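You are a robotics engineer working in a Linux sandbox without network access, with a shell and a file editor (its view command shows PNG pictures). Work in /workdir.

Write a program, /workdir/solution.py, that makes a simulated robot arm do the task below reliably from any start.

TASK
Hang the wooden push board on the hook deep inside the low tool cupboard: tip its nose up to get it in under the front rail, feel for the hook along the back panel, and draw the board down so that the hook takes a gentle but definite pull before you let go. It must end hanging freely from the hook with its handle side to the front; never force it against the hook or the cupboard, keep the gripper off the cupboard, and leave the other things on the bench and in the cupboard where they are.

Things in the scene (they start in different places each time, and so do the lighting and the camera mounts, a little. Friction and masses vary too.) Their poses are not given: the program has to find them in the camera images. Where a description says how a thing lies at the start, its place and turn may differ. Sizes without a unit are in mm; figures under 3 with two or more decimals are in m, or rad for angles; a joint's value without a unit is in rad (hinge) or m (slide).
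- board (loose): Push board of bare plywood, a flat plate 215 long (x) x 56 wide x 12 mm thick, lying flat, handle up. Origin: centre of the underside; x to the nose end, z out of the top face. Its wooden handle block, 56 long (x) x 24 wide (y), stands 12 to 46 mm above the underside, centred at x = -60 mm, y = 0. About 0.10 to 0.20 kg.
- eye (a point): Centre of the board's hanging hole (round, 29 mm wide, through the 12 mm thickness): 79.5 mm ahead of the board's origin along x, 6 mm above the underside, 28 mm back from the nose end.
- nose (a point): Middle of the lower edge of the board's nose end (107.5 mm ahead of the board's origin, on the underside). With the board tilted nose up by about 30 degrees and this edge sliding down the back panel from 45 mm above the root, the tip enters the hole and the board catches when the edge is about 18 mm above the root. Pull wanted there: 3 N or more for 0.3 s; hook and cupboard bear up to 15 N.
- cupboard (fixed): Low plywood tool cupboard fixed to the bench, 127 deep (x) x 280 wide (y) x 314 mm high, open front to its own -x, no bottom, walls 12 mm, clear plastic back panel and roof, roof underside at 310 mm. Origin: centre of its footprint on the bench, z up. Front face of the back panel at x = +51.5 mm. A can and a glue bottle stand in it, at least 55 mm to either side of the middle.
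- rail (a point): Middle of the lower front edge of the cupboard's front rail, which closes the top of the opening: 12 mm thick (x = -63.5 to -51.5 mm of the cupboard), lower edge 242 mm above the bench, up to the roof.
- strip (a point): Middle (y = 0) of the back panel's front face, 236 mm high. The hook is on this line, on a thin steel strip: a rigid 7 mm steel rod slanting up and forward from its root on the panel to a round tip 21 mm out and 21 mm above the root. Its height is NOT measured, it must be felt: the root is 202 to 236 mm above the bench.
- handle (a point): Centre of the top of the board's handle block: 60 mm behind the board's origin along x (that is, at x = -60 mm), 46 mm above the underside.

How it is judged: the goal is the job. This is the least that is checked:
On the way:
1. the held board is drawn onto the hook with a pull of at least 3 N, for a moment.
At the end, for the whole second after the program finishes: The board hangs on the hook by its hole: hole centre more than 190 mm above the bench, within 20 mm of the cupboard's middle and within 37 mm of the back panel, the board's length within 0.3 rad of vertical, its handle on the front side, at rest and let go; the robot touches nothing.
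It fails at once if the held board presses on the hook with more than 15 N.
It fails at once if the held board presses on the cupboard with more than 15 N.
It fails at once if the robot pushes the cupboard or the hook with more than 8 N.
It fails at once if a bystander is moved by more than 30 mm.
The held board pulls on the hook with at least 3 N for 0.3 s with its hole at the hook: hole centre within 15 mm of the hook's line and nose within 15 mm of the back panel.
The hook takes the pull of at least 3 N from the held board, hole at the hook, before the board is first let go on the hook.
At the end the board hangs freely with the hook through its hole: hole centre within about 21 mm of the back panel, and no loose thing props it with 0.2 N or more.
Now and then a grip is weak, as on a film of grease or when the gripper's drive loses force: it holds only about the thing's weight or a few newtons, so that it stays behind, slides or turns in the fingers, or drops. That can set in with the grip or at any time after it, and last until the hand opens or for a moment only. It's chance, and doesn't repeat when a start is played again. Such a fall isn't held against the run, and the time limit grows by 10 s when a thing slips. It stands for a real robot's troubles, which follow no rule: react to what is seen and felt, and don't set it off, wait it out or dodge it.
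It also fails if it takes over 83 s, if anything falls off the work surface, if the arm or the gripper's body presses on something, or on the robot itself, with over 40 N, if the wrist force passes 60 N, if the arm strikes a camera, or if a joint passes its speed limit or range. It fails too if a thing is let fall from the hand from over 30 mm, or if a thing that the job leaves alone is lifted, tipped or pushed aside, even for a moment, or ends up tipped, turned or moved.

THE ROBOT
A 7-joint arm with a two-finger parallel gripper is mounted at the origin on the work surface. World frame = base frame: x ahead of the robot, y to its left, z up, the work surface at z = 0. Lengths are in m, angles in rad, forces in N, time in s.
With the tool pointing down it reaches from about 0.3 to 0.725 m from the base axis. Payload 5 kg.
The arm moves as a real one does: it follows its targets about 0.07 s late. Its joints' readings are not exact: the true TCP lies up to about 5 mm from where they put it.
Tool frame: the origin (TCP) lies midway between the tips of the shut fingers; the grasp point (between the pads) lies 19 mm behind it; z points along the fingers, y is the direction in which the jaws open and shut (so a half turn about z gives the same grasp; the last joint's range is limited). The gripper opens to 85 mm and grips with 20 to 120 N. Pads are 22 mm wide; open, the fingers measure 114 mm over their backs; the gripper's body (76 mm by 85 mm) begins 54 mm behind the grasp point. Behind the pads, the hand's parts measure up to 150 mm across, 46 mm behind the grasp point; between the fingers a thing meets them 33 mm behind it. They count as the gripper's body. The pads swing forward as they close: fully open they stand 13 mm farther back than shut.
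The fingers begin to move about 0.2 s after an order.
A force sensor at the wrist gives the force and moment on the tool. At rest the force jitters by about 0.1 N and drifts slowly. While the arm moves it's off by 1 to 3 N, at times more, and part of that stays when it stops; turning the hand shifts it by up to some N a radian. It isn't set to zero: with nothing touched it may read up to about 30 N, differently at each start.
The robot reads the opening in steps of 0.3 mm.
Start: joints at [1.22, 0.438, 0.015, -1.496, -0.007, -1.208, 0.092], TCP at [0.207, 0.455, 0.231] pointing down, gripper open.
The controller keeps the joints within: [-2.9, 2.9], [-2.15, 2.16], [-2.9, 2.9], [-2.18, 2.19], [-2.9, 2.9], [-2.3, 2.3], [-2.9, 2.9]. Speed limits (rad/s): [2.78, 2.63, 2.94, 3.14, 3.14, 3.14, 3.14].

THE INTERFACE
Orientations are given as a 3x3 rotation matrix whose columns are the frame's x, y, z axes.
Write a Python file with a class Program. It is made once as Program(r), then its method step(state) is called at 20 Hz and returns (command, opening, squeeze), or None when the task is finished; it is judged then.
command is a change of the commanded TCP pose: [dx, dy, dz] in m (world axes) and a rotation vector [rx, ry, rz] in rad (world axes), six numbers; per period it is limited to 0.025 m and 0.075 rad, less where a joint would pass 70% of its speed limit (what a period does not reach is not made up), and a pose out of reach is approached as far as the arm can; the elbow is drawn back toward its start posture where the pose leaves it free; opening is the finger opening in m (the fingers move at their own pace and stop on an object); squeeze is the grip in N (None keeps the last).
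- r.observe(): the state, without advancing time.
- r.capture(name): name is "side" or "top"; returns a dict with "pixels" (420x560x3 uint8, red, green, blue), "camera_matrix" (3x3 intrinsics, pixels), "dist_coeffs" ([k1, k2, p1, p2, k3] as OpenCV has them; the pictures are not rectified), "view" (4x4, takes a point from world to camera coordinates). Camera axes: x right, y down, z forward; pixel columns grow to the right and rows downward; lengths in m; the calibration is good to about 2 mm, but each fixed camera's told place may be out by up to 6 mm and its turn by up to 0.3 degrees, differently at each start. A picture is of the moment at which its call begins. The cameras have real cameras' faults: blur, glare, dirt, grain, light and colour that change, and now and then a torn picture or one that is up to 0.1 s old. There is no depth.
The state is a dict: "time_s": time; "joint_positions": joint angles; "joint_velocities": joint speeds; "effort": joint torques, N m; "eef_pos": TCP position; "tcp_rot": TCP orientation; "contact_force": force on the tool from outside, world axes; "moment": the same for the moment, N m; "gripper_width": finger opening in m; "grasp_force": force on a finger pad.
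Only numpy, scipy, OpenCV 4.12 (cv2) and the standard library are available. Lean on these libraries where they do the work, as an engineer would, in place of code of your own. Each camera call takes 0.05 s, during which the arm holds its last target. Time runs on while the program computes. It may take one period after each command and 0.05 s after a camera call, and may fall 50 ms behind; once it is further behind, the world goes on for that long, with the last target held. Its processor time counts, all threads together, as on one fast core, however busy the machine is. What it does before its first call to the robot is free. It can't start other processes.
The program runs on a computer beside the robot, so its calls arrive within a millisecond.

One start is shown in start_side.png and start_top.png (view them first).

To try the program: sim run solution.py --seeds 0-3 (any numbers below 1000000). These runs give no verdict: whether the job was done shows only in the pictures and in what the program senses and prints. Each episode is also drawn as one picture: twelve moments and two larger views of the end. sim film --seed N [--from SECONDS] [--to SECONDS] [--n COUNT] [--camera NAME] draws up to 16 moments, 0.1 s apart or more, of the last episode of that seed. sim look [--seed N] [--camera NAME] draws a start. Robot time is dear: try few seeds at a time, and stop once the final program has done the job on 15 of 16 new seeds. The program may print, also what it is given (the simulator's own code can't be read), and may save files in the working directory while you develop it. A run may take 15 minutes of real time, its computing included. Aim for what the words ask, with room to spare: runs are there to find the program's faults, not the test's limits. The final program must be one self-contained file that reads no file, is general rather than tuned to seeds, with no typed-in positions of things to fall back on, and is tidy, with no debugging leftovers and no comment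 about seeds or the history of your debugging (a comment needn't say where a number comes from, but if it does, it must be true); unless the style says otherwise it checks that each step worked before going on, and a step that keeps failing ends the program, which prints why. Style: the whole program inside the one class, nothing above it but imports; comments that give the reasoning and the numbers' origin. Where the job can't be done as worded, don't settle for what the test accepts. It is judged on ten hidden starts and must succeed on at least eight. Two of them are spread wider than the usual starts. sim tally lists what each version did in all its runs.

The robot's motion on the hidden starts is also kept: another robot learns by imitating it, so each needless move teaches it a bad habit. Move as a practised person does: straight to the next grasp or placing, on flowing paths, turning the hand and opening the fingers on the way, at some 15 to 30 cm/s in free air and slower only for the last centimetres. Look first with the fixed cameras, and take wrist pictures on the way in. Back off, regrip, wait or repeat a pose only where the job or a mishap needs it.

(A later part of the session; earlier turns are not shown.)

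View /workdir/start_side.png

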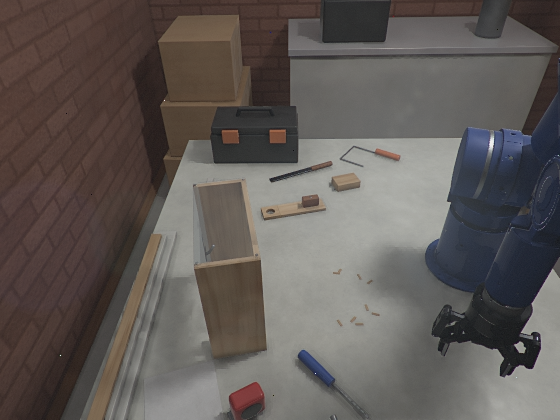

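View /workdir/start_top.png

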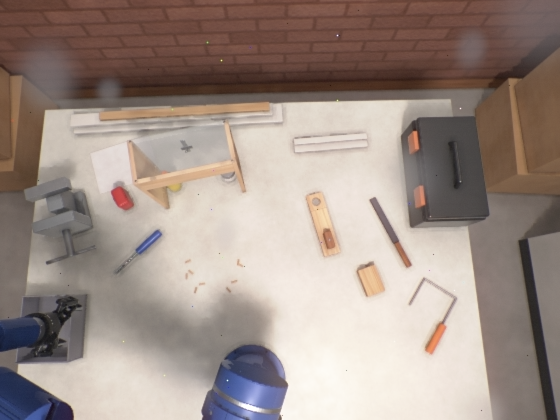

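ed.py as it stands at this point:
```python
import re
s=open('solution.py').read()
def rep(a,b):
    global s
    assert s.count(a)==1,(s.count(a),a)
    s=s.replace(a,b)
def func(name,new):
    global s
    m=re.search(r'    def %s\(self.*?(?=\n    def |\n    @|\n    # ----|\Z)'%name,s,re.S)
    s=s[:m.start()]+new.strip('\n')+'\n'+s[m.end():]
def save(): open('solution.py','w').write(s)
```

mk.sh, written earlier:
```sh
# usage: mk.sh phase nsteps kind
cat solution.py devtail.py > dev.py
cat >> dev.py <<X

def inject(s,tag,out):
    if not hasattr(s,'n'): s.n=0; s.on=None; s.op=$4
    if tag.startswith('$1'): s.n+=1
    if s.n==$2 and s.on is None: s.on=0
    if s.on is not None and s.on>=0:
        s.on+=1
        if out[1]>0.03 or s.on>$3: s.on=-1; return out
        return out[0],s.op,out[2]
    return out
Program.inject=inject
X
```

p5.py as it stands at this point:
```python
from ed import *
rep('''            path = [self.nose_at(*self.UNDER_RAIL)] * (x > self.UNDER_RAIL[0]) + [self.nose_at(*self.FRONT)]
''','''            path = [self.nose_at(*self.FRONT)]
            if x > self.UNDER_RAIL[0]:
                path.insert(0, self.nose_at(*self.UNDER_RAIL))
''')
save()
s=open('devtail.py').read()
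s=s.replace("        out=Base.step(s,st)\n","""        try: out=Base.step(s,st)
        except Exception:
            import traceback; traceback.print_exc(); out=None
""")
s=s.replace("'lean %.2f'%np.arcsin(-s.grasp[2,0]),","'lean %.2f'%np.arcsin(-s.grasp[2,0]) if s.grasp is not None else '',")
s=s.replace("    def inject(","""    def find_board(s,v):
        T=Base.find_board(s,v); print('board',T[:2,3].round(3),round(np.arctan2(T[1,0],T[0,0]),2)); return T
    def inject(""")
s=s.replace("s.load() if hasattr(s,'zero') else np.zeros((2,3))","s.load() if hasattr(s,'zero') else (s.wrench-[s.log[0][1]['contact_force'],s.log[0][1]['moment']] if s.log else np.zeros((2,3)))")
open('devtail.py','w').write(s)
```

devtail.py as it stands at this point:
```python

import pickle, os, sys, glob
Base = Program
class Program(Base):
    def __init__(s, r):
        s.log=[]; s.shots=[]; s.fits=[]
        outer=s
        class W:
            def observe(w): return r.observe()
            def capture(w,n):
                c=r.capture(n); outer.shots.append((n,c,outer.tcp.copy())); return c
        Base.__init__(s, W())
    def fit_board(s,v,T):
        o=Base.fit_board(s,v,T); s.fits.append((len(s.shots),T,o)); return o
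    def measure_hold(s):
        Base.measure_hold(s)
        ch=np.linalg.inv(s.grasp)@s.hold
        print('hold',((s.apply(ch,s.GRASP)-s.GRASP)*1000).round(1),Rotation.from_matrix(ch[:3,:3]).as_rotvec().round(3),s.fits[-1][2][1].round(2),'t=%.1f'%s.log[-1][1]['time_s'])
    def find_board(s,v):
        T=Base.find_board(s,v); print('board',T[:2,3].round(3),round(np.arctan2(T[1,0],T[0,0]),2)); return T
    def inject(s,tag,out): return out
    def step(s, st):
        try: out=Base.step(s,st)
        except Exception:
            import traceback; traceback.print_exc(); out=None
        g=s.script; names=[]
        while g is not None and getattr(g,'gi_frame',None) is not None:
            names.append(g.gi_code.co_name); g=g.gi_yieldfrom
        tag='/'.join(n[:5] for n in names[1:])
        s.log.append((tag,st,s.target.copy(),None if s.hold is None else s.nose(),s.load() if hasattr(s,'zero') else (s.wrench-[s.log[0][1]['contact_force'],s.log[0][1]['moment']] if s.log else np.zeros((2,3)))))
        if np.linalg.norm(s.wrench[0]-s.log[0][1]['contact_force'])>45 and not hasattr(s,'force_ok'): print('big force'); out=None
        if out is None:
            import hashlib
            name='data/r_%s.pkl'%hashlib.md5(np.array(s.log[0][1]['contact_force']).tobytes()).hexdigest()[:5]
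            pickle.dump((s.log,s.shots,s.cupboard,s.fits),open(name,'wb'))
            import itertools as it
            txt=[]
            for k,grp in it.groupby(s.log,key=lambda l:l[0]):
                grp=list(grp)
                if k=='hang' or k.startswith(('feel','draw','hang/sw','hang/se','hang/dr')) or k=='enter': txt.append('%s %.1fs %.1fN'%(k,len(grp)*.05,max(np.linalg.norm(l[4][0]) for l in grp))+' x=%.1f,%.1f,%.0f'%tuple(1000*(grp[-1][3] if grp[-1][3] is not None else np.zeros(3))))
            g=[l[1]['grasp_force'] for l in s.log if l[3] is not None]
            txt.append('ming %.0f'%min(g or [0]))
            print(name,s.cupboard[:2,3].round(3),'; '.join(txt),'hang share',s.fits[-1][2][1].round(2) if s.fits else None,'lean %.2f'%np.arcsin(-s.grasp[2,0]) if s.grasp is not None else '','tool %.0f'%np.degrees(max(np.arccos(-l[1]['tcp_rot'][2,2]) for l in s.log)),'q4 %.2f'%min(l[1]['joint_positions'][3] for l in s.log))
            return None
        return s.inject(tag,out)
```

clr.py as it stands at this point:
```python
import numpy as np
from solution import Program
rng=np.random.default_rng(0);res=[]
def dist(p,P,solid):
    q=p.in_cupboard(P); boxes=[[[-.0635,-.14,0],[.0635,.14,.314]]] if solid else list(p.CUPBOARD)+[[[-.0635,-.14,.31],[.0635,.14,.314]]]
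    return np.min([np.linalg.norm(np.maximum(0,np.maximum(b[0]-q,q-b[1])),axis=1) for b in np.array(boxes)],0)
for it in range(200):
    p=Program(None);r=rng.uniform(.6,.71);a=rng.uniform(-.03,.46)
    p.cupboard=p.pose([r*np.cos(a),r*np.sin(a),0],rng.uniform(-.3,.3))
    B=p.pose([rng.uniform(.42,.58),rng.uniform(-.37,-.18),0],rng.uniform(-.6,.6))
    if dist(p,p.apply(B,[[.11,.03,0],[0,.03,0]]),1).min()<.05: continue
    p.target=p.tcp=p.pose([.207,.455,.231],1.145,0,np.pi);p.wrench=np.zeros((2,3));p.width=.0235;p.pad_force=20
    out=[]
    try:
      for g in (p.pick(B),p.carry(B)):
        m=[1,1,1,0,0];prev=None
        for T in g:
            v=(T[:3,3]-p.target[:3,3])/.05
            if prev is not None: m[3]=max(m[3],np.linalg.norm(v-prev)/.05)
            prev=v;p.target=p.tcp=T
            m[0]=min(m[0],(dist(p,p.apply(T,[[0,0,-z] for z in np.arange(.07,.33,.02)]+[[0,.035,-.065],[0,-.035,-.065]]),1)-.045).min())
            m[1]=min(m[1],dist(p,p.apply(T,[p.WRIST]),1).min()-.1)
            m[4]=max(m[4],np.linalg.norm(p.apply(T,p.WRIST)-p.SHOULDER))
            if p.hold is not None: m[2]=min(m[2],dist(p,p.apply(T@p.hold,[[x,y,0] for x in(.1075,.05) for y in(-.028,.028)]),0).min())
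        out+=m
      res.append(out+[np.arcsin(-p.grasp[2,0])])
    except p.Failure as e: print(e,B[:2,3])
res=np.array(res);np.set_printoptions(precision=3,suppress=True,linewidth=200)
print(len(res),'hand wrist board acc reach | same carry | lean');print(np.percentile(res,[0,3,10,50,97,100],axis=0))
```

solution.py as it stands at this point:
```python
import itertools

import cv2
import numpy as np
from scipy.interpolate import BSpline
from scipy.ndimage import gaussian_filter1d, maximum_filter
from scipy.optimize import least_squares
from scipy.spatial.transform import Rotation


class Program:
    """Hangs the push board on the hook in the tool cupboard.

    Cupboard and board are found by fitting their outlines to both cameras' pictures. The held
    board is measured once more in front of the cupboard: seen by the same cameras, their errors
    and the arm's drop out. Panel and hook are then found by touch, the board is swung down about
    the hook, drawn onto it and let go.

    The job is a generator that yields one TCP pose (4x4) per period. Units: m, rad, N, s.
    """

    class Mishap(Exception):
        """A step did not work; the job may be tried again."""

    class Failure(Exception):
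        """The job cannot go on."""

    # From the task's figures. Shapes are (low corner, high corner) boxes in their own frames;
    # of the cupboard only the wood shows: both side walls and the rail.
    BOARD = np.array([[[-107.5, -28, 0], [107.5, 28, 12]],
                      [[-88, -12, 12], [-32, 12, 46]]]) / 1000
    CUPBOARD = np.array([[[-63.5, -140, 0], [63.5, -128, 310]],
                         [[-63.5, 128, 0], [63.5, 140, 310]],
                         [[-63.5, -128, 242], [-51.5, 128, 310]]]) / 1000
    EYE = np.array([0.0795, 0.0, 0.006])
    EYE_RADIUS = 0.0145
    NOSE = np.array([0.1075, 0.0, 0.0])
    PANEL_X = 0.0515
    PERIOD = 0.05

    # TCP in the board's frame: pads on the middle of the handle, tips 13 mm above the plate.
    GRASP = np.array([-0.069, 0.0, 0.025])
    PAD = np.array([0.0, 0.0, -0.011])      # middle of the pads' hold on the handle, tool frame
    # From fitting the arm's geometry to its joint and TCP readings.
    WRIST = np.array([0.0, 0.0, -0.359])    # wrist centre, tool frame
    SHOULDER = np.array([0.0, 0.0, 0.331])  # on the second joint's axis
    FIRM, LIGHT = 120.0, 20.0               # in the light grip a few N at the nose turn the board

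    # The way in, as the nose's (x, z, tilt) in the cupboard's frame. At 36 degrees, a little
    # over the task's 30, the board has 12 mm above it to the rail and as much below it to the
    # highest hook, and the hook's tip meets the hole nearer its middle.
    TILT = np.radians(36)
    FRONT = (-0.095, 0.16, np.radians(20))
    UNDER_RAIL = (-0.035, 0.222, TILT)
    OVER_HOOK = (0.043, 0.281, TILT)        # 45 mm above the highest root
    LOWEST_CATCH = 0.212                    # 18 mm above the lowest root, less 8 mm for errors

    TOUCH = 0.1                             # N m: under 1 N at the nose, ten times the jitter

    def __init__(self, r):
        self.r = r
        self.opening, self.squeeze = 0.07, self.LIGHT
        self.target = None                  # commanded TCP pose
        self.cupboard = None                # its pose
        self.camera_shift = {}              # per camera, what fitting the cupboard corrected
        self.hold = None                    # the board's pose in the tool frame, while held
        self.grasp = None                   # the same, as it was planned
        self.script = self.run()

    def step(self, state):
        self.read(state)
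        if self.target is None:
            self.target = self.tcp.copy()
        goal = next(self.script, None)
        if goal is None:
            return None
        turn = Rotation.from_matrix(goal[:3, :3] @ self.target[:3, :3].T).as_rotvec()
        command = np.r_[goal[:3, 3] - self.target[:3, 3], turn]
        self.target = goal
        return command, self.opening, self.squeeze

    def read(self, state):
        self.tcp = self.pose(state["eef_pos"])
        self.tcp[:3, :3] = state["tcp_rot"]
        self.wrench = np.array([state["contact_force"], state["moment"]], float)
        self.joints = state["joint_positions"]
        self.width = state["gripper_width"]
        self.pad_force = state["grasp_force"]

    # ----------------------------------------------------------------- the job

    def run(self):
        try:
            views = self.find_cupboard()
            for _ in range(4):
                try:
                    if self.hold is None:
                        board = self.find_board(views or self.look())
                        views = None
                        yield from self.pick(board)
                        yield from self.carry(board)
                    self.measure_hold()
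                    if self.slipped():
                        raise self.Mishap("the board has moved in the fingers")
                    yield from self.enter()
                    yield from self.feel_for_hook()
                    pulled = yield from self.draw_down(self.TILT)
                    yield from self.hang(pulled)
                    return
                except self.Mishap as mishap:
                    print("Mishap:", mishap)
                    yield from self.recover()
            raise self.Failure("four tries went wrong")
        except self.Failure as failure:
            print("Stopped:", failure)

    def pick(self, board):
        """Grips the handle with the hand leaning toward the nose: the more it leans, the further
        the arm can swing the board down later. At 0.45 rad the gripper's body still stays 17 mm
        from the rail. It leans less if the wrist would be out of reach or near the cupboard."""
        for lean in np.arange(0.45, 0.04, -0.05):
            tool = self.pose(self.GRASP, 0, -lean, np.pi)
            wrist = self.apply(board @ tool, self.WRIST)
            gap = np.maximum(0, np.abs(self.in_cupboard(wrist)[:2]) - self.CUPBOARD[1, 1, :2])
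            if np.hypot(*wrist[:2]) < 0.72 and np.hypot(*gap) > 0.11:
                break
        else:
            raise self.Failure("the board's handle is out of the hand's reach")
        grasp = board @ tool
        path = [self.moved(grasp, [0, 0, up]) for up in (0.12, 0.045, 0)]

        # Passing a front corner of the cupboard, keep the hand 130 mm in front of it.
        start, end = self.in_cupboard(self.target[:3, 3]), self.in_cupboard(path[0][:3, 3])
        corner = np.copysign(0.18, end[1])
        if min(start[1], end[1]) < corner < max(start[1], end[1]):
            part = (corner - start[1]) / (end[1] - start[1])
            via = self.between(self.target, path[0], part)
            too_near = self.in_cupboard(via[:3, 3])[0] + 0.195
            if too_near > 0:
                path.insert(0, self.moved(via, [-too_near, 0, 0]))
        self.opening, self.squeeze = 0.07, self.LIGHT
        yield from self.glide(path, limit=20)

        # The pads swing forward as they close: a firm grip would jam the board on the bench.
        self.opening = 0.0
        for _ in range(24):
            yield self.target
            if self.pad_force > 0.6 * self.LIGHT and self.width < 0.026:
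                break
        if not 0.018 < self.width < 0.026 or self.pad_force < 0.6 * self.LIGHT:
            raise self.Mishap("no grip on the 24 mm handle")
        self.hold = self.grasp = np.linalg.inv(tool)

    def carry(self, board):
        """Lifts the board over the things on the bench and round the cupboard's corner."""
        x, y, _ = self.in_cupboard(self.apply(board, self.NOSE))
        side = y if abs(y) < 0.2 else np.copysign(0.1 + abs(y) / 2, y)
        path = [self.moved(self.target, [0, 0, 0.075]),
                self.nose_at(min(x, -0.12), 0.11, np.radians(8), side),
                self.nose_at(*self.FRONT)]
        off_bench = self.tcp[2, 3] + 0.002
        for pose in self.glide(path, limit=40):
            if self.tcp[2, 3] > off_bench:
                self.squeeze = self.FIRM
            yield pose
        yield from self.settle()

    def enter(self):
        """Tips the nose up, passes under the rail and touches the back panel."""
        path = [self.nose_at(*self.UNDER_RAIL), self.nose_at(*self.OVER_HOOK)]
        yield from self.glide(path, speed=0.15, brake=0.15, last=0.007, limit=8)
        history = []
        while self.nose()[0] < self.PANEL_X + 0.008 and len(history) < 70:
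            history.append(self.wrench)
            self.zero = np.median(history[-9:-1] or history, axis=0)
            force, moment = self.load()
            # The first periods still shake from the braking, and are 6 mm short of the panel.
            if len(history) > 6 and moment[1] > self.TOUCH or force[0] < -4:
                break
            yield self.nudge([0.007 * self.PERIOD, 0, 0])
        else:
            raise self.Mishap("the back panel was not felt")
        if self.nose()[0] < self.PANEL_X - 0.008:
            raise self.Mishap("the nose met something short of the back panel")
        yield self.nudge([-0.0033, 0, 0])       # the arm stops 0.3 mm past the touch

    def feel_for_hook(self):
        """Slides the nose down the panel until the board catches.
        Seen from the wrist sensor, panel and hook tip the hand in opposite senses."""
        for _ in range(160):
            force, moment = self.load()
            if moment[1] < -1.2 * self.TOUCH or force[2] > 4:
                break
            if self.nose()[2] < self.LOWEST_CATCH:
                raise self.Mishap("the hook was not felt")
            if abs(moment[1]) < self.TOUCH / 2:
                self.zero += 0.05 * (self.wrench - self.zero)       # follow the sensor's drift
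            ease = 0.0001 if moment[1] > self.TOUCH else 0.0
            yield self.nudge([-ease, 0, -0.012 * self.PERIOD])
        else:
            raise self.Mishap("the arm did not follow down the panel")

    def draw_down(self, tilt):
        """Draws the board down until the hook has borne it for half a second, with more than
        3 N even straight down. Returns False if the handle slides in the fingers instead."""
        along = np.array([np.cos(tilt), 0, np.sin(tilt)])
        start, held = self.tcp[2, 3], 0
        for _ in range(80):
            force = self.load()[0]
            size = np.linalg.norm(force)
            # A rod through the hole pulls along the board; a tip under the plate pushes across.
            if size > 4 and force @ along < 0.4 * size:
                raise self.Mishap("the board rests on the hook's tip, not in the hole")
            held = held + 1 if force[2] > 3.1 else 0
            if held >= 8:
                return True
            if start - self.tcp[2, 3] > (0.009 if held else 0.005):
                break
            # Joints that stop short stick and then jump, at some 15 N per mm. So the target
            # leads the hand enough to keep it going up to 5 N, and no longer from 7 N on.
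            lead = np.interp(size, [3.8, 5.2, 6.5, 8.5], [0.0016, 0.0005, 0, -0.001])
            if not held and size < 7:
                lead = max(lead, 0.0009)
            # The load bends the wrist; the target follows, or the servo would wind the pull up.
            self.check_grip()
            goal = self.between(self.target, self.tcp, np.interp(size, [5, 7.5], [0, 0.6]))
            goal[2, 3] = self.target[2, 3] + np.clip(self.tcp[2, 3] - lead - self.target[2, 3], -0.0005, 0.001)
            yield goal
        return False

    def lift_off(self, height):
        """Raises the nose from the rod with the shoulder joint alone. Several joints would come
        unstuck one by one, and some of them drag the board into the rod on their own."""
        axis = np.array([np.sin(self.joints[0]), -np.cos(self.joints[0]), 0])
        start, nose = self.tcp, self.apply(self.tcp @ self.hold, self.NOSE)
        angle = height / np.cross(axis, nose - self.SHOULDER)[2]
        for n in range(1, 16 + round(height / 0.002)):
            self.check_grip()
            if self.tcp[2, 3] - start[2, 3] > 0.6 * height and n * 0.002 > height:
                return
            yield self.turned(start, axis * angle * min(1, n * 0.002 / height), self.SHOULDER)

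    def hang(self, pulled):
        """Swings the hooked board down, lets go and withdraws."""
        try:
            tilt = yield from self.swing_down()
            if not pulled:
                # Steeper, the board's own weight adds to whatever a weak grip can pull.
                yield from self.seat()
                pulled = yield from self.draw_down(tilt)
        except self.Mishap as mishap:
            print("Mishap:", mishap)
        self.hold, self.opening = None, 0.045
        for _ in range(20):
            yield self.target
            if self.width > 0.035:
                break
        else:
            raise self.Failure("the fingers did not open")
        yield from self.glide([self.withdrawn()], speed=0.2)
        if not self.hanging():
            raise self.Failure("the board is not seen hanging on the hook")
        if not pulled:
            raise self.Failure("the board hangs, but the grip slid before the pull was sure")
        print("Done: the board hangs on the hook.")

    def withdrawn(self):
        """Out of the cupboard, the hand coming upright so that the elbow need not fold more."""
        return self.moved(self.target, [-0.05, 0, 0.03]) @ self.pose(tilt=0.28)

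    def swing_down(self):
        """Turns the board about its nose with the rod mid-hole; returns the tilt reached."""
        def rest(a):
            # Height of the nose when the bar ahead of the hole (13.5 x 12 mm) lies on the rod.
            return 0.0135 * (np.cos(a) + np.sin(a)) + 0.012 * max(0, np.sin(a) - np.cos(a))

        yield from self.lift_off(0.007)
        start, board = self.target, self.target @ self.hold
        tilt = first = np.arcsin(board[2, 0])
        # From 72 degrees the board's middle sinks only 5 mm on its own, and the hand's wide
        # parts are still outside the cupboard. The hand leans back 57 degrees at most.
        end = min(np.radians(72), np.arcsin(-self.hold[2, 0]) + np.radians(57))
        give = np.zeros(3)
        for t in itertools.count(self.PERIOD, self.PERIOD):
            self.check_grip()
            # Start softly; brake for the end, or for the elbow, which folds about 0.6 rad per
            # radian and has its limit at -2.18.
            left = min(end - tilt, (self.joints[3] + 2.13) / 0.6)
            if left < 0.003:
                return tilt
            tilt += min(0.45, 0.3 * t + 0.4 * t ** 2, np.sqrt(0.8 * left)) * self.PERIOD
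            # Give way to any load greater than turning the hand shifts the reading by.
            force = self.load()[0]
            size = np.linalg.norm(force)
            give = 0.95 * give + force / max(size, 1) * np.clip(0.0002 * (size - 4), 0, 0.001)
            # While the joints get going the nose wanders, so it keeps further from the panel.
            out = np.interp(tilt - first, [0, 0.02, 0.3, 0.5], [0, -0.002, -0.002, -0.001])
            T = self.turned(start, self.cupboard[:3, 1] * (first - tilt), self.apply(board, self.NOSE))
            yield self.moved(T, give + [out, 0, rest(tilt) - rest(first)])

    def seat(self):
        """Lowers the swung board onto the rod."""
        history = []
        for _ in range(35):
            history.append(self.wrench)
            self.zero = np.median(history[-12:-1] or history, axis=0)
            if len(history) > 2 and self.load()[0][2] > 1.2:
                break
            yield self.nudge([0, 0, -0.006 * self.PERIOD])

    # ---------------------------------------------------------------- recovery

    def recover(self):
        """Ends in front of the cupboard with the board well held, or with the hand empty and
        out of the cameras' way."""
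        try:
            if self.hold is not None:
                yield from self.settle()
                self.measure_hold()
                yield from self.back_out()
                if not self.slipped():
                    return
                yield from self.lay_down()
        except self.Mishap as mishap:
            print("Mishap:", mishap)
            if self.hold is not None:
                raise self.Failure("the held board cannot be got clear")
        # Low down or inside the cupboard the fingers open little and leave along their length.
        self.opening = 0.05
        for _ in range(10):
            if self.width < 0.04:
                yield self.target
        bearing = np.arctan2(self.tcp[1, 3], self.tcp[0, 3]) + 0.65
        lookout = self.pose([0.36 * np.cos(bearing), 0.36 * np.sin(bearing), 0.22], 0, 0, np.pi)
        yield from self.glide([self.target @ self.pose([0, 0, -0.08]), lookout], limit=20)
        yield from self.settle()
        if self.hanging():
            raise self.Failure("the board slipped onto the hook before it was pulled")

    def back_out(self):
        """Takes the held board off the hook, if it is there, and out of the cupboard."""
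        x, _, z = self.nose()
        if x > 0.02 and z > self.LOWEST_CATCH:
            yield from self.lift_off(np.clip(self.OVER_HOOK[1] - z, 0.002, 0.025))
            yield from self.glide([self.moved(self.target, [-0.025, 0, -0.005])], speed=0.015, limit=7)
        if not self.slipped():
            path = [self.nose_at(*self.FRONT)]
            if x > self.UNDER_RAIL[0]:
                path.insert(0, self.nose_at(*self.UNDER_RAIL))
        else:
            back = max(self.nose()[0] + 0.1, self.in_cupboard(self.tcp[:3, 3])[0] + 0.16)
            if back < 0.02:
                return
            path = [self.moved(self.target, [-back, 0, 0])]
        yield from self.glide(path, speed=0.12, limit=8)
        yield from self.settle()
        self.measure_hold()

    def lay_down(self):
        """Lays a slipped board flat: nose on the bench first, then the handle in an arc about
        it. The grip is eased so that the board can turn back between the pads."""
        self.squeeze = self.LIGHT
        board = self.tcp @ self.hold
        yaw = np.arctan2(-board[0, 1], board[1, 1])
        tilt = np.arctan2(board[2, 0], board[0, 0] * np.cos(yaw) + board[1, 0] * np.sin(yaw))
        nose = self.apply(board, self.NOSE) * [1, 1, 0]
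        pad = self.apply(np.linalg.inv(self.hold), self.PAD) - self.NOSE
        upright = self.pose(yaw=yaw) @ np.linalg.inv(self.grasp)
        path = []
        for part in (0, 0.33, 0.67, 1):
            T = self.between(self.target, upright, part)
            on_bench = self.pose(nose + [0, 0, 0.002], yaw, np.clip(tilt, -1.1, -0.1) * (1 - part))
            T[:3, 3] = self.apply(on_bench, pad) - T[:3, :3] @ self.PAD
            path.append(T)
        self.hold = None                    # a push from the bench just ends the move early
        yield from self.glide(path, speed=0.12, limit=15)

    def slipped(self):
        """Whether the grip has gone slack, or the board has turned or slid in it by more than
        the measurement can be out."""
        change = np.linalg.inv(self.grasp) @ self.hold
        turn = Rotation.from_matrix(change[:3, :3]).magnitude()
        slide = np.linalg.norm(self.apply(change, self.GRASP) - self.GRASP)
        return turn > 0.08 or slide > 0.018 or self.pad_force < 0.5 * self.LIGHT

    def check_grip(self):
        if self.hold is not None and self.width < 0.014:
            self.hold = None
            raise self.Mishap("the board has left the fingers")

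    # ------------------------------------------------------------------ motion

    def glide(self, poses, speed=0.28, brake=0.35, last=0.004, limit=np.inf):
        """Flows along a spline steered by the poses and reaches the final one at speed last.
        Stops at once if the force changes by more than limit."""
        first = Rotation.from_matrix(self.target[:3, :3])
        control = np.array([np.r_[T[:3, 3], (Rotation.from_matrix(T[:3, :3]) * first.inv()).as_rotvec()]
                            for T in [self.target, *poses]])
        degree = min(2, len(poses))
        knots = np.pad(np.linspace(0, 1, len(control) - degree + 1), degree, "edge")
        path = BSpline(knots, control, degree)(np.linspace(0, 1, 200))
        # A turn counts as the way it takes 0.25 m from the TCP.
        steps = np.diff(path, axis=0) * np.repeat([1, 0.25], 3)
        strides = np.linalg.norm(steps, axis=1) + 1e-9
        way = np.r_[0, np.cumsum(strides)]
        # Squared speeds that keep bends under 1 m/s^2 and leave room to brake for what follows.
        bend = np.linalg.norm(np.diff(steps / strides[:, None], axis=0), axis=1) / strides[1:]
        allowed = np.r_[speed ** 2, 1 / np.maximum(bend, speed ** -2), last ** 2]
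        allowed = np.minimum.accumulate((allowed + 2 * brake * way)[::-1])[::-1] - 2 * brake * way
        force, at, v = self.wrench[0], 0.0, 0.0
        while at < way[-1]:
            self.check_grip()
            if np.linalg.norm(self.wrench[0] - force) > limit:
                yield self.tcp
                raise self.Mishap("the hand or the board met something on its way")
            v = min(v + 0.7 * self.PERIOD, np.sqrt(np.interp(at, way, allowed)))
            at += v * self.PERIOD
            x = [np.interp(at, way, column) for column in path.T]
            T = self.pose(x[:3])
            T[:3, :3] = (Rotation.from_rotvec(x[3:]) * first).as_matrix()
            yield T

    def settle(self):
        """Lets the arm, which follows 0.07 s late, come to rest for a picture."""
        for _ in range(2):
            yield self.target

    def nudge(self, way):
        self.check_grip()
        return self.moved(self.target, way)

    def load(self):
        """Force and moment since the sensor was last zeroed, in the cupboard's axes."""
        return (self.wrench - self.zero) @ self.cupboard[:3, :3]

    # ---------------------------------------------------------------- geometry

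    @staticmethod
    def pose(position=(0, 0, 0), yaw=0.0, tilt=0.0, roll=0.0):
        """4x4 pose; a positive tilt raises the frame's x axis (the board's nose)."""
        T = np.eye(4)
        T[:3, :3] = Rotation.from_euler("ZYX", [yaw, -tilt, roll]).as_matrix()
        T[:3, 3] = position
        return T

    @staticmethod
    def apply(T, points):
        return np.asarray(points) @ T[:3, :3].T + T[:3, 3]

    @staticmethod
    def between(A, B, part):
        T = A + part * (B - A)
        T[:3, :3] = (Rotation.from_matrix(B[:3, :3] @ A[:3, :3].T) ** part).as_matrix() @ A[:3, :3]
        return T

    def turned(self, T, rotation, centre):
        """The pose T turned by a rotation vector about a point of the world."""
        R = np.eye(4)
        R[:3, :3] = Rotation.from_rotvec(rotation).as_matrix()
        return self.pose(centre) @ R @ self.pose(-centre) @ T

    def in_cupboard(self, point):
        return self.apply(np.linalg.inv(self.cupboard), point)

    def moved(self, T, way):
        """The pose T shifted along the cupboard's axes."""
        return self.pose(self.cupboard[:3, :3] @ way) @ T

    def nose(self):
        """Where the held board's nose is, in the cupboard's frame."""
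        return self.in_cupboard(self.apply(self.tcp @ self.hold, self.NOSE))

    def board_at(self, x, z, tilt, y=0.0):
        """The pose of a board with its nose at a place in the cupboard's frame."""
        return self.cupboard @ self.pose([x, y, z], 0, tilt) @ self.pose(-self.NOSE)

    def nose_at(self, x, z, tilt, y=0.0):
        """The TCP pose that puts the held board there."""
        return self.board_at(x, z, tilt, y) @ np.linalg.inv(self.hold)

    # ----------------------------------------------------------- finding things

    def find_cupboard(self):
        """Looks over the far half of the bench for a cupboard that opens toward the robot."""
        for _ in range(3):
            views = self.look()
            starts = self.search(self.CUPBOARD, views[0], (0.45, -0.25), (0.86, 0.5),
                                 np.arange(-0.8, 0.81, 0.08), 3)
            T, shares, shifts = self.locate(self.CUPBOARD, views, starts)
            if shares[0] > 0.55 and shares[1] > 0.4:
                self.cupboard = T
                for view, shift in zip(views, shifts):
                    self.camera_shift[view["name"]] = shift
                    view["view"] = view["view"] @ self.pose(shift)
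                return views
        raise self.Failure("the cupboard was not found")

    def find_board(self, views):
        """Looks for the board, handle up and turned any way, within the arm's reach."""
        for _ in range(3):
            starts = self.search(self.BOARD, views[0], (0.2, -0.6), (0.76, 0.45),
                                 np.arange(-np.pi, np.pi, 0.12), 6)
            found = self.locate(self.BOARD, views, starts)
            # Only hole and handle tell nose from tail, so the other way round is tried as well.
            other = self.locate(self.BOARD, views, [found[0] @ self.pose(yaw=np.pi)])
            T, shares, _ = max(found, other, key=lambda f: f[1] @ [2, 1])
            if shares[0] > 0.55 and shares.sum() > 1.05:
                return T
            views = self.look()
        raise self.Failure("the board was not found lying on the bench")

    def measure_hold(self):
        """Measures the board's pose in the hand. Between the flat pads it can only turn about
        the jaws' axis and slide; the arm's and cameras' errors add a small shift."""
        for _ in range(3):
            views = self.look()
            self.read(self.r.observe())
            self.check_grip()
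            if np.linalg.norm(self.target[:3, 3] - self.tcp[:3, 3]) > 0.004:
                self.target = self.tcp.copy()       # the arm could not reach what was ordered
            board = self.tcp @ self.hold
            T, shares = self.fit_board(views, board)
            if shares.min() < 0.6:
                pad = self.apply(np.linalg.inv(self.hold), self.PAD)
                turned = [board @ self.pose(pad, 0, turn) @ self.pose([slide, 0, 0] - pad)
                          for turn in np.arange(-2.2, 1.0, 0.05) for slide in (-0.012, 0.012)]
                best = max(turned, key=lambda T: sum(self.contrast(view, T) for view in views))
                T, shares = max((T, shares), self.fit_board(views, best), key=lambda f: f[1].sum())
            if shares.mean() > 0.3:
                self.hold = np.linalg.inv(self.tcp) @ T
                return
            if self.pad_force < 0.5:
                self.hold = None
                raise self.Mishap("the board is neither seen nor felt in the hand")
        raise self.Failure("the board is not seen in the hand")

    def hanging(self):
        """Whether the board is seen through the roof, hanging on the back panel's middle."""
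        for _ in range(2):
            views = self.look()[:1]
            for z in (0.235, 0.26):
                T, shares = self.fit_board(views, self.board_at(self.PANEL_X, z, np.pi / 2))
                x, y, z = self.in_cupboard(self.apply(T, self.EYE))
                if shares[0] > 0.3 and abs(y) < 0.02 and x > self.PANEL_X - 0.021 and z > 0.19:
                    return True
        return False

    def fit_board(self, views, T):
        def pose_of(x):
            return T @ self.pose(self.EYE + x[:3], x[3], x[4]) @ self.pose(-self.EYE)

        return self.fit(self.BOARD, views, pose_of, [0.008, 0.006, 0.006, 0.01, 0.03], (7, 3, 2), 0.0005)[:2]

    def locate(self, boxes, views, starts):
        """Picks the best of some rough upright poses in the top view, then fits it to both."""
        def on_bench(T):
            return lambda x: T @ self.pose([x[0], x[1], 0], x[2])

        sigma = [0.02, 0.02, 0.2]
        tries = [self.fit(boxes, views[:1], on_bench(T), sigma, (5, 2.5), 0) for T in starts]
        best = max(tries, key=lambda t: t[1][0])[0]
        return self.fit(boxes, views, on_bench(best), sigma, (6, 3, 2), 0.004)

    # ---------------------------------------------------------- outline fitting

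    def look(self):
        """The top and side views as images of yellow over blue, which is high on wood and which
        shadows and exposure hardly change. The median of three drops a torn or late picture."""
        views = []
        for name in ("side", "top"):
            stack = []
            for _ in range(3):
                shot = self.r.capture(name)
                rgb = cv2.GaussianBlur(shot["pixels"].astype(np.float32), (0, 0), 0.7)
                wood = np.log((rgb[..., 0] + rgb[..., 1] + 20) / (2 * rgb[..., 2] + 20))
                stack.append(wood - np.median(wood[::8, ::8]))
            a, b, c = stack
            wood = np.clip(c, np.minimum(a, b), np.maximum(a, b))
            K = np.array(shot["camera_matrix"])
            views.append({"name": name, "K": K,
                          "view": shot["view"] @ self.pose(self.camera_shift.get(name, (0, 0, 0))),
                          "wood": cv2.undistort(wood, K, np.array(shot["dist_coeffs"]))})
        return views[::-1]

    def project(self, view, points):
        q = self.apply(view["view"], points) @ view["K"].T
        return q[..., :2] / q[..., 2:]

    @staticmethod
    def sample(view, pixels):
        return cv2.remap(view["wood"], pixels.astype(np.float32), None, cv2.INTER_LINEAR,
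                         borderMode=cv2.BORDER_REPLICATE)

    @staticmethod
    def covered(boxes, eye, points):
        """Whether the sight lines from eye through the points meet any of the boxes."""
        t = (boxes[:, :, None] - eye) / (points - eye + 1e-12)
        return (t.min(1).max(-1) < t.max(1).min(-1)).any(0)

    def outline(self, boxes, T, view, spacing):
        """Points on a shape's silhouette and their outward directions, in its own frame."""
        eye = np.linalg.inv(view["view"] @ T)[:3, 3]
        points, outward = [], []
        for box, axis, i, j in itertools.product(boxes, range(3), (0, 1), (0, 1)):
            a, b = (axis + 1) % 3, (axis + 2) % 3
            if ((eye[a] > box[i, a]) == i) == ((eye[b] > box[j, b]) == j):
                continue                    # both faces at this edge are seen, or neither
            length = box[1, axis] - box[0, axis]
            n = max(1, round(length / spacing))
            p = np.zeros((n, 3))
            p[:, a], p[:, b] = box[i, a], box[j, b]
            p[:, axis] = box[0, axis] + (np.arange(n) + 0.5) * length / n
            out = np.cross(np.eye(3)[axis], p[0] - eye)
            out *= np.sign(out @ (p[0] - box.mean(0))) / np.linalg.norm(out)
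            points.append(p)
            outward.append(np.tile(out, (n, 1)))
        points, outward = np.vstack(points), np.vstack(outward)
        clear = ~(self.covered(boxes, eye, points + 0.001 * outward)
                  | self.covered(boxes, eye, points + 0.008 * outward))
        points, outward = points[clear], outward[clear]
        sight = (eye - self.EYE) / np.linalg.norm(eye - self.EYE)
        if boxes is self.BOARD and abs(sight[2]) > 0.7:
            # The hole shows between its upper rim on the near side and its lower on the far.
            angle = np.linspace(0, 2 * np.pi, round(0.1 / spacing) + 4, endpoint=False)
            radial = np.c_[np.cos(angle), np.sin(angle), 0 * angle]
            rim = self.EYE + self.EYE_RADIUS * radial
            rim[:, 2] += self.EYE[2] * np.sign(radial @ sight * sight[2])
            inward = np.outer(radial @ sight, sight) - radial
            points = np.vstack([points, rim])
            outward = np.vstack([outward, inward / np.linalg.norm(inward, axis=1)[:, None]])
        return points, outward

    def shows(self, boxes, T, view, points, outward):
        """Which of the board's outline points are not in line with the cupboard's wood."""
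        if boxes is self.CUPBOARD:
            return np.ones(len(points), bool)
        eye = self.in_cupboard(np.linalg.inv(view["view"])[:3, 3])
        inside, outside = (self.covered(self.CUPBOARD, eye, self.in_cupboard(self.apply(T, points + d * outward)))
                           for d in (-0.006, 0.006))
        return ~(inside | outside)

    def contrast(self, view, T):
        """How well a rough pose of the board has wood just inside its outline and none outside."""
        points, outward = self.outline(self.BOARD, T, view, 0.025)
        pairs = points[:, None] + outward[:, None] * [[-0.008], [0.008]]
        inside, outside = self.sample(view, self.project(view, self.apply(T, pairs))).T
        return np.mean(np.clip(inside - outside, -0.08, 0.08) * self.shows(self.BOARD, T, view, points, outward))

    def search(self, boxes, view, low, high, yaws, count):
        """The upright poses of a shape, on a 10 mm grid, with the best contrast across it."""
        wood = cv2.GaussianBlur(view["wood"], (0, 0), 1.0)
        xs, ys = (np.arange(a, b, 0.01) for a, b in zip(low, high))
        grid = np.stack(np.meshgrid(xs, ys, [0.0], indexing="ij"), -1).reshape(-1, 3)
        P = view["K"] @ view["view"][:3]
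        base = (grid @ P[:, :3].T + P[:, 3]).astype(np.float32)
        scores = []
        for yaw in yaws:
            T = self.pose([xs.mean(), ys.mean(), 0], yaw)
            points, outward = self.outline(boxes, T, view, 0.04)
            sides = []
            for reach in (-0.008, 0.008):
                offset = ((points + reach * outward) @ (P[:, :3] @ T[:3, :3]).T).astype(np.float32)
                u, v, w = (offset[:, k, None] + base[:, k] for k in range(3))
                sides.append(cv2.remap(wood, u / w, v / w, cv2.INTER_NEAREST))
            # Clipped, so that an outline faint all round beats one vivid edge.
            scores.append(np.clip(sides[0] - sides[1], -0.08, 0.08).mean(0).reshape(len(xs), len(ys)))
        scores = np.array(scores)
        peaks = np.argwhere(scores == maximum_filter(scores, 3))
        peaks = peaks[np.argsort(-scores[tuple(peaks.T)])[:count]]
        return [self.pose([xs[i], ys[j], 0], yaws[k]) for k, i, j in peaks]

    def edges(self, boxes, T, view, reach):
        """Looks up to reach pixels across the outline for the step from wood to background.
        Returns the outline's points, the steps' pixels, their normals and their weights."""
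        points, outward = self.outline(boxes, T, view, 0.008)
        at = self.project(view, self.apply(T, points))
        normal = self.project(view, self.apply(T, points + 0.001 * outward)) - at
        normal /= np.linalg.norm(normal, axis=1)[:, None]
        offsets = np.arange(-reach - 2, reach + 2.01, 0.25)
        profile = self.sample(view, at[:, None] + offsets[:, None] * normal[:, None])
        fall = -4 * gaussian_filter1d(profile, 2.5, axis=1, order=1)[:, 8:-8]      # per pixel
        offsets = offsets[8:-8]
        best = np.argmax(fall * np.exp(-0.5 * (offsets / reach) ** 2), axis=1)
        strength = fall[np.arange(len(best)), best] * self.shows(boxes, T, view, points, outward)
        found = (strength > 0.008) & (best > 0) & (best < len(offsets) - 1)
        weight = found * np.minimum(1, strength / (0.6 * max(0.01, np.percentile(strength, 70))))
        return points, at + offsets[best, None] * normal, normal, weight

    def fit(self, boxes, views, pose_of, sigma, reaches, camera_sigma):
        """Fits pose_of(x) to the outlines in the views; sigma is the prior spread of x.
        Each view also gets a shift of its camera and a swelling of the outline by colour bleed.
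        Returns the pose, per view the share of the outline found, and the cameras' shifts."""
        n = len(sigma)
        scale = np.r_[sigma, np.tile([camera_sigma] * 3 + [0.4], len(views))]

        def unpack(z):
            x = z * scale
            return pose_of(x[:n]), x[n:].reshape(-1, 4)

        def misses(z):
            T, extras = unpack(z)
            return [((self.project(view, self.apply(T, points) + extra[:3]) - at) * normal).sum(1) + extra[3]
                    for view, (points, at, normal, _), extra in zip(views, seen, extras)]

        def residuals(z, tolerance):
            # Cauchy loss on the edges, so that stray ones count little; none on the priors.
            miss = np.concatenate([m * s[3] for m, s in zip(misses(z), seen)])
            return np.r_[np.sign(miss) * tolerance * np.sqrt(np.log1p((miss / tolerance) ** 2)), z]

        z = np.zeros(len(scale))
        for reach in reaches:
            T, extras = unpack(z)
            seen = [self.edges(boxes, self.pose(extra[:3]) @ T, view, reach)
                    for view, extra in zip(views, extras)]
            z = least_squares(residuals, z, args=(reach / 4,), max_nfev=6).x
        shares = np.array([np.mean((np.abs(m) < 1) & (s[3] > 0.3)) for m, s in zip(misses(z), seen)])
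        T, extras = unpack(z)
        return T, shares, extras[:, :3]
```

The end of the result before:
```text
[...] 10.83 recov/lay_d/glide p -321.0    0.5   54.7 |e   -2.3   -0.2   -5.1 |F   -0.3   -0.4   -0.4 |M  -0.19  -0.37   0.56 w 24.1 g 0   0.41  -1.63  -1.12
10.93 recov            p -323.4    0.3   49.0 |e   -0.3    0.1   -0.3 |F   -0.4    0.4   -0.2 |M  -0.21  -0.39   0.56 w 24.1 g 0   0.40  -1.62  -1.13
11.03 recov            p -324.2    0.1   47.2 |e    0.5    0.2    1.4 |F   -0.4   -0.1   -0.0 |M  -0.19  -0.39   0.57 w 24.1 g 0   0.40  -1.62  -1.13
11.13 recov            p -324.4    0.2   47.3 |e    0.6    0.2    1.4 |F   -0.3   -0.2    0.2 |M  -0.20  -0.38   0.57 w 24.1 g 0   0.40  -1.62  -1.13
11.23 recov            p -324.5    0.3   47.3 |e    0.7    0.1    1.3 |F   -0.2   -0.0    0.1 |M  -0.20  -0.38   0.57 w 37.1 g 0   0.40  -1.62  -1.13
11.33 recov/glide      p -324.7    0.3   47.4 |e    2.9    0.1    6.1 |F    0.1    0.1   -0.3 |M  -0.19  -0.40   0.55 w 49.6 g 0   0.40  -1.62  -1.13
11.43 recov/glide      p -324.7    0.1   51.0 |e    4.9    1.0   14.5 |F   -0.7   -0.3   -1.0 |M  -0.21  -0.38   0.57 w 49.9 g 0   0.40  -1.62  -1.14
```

```bash
cd /workdir; cat > p9.py <<'E'
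from ed import *
rep('''        self.pad_force = state["grasp_force"]
''','''        self.pad_force = state["grasp_force"]
        if self.pad_force > 0.3:
            self.last_felt = state["time_s"]
        self.unfelt = state["time_s"] - self.last_felt
''')
rep('''        self.script = self.run()''','''        self.last_felt = 0.0                # when the pads last pressed on something
        self.zero = None                    # the wrist sensor's reading without contact
        self.script = self.run()''')
rep("if self.hold is not None and self.width < 0.014:","if self.hold is not None and (self.width < 0.014 or self.unfelt > 0.22):")
rep('''            if self.pad_force < 0.5:
                self.hold = None
                raise self.Mishap("the board is neither seen nor felt in the hand")
''','')
rep('''                        yield from self.carry(board)
''','''                        yield from self.carry()
''')
rep('''                        raise self.Mishap("the board has moved in the fingers")''','''                        yield from self.lay_down()
                        raise self.Mishap("the board slipped in the fingers and was laid down")''')
rep("self.draw_down(self.TILT)","self.draw_down()")
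rep("pulled = yield from self.draw_down(tilt)","pulled = yield from self.draw_down()")
rep("def draw_down(self, tilt):","def draw_down(self):")
rep("along = np.array([np.cos(tilt), 0, np.sin(tilt)])","along = (self.tcp @ self.hold)[:3, 0] @ self.cupboard[:3, :3]")
rep("            tilt = yield from self.swing_down()","            yield from self.swing_down()")
rep("with the rod mid-hole; returns the tilt reached.","with the rod mid-hole.")
rep("                return tilt\n","                return\n")
rep("(self.joints[3] + 2.13)","(self.joints[3] + 2.12)")
rep("np.arange(0.45, 0.04, -0.05)","np.arange(0.45, -0.31, -0.05)")
rep('''            gap = np.maximum(0, np.abs(self.in_cupboard(wrist)[:2]) - self.CUPBOARD[1, 1, :2])
            if np.hypot(*wrist[:2]) < 0.72 and np.hypot(*gap) > 0.11:''','''            gap = np.maximum(0, np.abs(self.in_cupboard(wrist)) - self.CUPBOARD[1, 1])
            if np.hypot(*wrist[:2]) < 0.72 and np.linalg.norm(gap) > 0.11:''')
rep('''        self.hold = self.grasp = np.linalg.inv(tool)
''','''        self.hold = np.linalg.inv(tool)

        if lean < 0.22:
            # Half in the cupboard or far off, as after a fall: slide it nearer, and meanwhile
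            # lean the hand over, which the board lets it do in the light grip.
            tool = self.pose(self.GRASP, 0, -0.4, np.pi)
            back = max(0.05, self.in_cupboard(grasp[:3, 3])[0] + 0.29)
            yield from self.glide([self.moved(board, [-back, 0, 0.002]) @ tool], speed=0.12, limit=40)
            self.hold = np.linalg.inv(tool)
        self.grasp = self.hold
''')
rep("        self.hold = np.linalg.inv(tool)\n\n        if lean","        self.hold = self.grasp = np.linalg.inv(tool)\n\n        if lean")
rep("            self.hold = np.linalg.inv(tool)\n        self.grasp = self.hold\n","            self.hold = self.grasp = np.linalg.inv(tool)\n")
rep("def carry(self, board):","def carry(self):")
rep("x, y, _ = self.in_cupboard(self.apply(board, self.NOSE))","x, y, _ = self.nose()")
func('enter','''
    def enter(self):
        """Tips the nose up, passes under the rail and touches the back panel."""
        path = [self.nose_at(*self.UNDER_RAIL), self.nose_at(*self.OVER_HOOK)]
        for pose in self.glide(path, speed=0.15, brake=0.15, last=0.007, limit=8):
            if self.slack():
                raise self.Mishap("the grip went slack on the way in")
            yield pose
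        history, touched = [], False
        while self.nose()[0] < self.PANEL_X + 0.005 and len(history) < 70:
            history.append(self.wrench)
            self.zero = np.median(history[-9:-1] or history, axis=0)
            force, moment = self.load()
            # The first periods still shake from the braking, and are 6 mm short of the panel.
            touched = (len(history) > 6 and moment[1] > self.TOUCH) or force[0] < -4
            if touched:
                break
            yield self.nudge([0.007 * self.PERIOD, 0, 0])
        where_seen = touched and self.nose()[0] > self.PANEL_X - 0.005
        yield self.nudge([-0.0033, 0, 0])       # the arm stops 0.3 mm past the touch
        if not where_seen:
            # A board that has slipped may yet lean on the panel, ready to slide down it.
            yield from self.settle()
            self.measure_hold()
            x, y, z = self.nose()
            if x < self.PANEL_X - 0.006 or abs(y) > 0.008 or z < self.LOWEST_CATCH:
                raise self.Mishap("the nose is not at the back panel")
            self.zero = self.wrench
''')
rep('''        return turn > 0.08 or slide > 0.018 or self.pad_force < 0.5 * self.LIGHT
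''','''        return turn > 0.08 or slide > 0.018 or self.slack()

    def slack(self):
        return self.pad_force < 0.6 * self.squeeze
''')
rep("if self.pad_force > 0.6 * self.LIGHT and self.width < 0.026:","if self.width < 0.026 and not self.slack():")
rep("or self.pad_force < 0.6 * self.LIGHT:","or self.slack():")
rep("self.zero += 0.05 * (self.wrench - self.zero)       # follow the sensor's drift","self.zero = 0.95 * self.zero + 0.05 * self.wrench       # follow the drift")
rep('''            raise self.Mishap("the hook was not felt")''','''            raise self.Mishap("the hook was not felt")''')
save()
s=open('devtail.py').read().replace("hasattr(s,'zero')","s.zero is not None");open('devtail.py','w').write(s)
E
python3 p9.py; sed -i 's/p.carry(B)/p.carry()/;s/p.pad_force=20/p.pad_force=20;p.unfelt=0/' clr.py; python3 clr.py | tail -6
sh mk.sh carry 20 4 0.02397; sim run dev.py --seeds 23; sh mk.sh enter 20 2 0.02398; sim run dev.py --seeds 24;  sh mk.sh enter 24 6 0.03; sim run dev.py --seeds 26
```

```text
[[0.009 0.017 1.    0.716 0.562 0.025 0.018 0.015 0.75  0.53  0.35 ]
 [0.038 0.03  1.    0.746 0.562 0.079 0.03  0.029 0.875 0.553 0.4  ]
 [0.058 0.071 1.    0.776 0.585 0.108 0.076 0.033 0.948 0.577 0.45 ]
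 [0.117 0.119 1.    0.887 0.66  0.127 0.109 0.037 1.023 0.653 0.45 ]
 [0.196 0.173 1.    1.08  0.721 0.141 0.138 0.067 1.099 0.714 0.45 ]
 [0.209 0.187 1.    1.116 0.726 0.157 0.146 0.082 1.114 0.719 0.45 ]]
seed 23: ran (10.51 s, 0.6 s of it while the program computed)
  peaks (forces smoothed over 0.04 s; joint_speed as a share of its limit): {'wrist_N': 60.27, 'joint_speed': 0.28}
  printed:
    board [ 0.466 -0.334] 0.09
    hold [-4.8  0.3  3.4] [0.001 0.33  0.006] [0.91 0.96] t=8.2
    big force
    data/r_c0355.pkl [0.633 0.203] ming 1 hang share [0.91 0.96] lean 0.45 tool 26 q4 -1.92
seed 23 drawn, picture: /workdir/pics/film_48_23.png
1 run
seed 24: ran (11.7 s, 0.65 s of it while the program computed)
  peaks (forces smoothed over 0.04 s; joint_speed as a share of its limit): {'wrist_N': 11.64, 'joint_speed': 0.31}
  printed:
    board [ 0.501 -0.229] -0.26
    hold [ 0.3  5.4 -2. ] [-0.    -0.01  -0.005] [0.77 0.97] t=7.2
    Mishap: the grip went slack on the way in
    hold [ 0.   5.9 -1.6] [-0.    -0.017 -0.005] [0.75 0.38] t=8.8
    Mishap: the hand or the board met something on its way
    Stopped: the held board cannot be got clear
    data/r_f023c.pkl [0.632 0.084] enter 1.2s 3.3N x=11.3,-1.1,261; ming 14 hang share [0.75 0.38] lean 0.45 tool 26 q4 -1.94
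seed 24 drawn, picture: /workdir/pics/film_49_24.png
1 run
seed 26: ran (16.14 s, 1.09 s of it while the program computed)
  peaks (forces smoothed over 0.04 s; joint_speed as a share of its limit): {'wrist_N': 2.75, 'joint_speed': 0.27}
  printed:
    board [ 0.512 -0.339] 0.36
    hold [-4.   4.4  1.8] [-0.    -0.006 -0.005] [0.8  0.97] t=7.9
    Mishap: the grip went slack on the way in
    Mishap: the board has left the fingers
    Stopped: the board was not found lying on the bench
    data/r_893f2.pkl [0.661 0.067] enter 1.4s 2.7N x=23.9,0.1,268; ming 0 hang share [0.06] lean 0.45 tool 26 q4 -1.93
seed 26 drawn, picture: /workdir/pics/film_50_26.png
1 run
```

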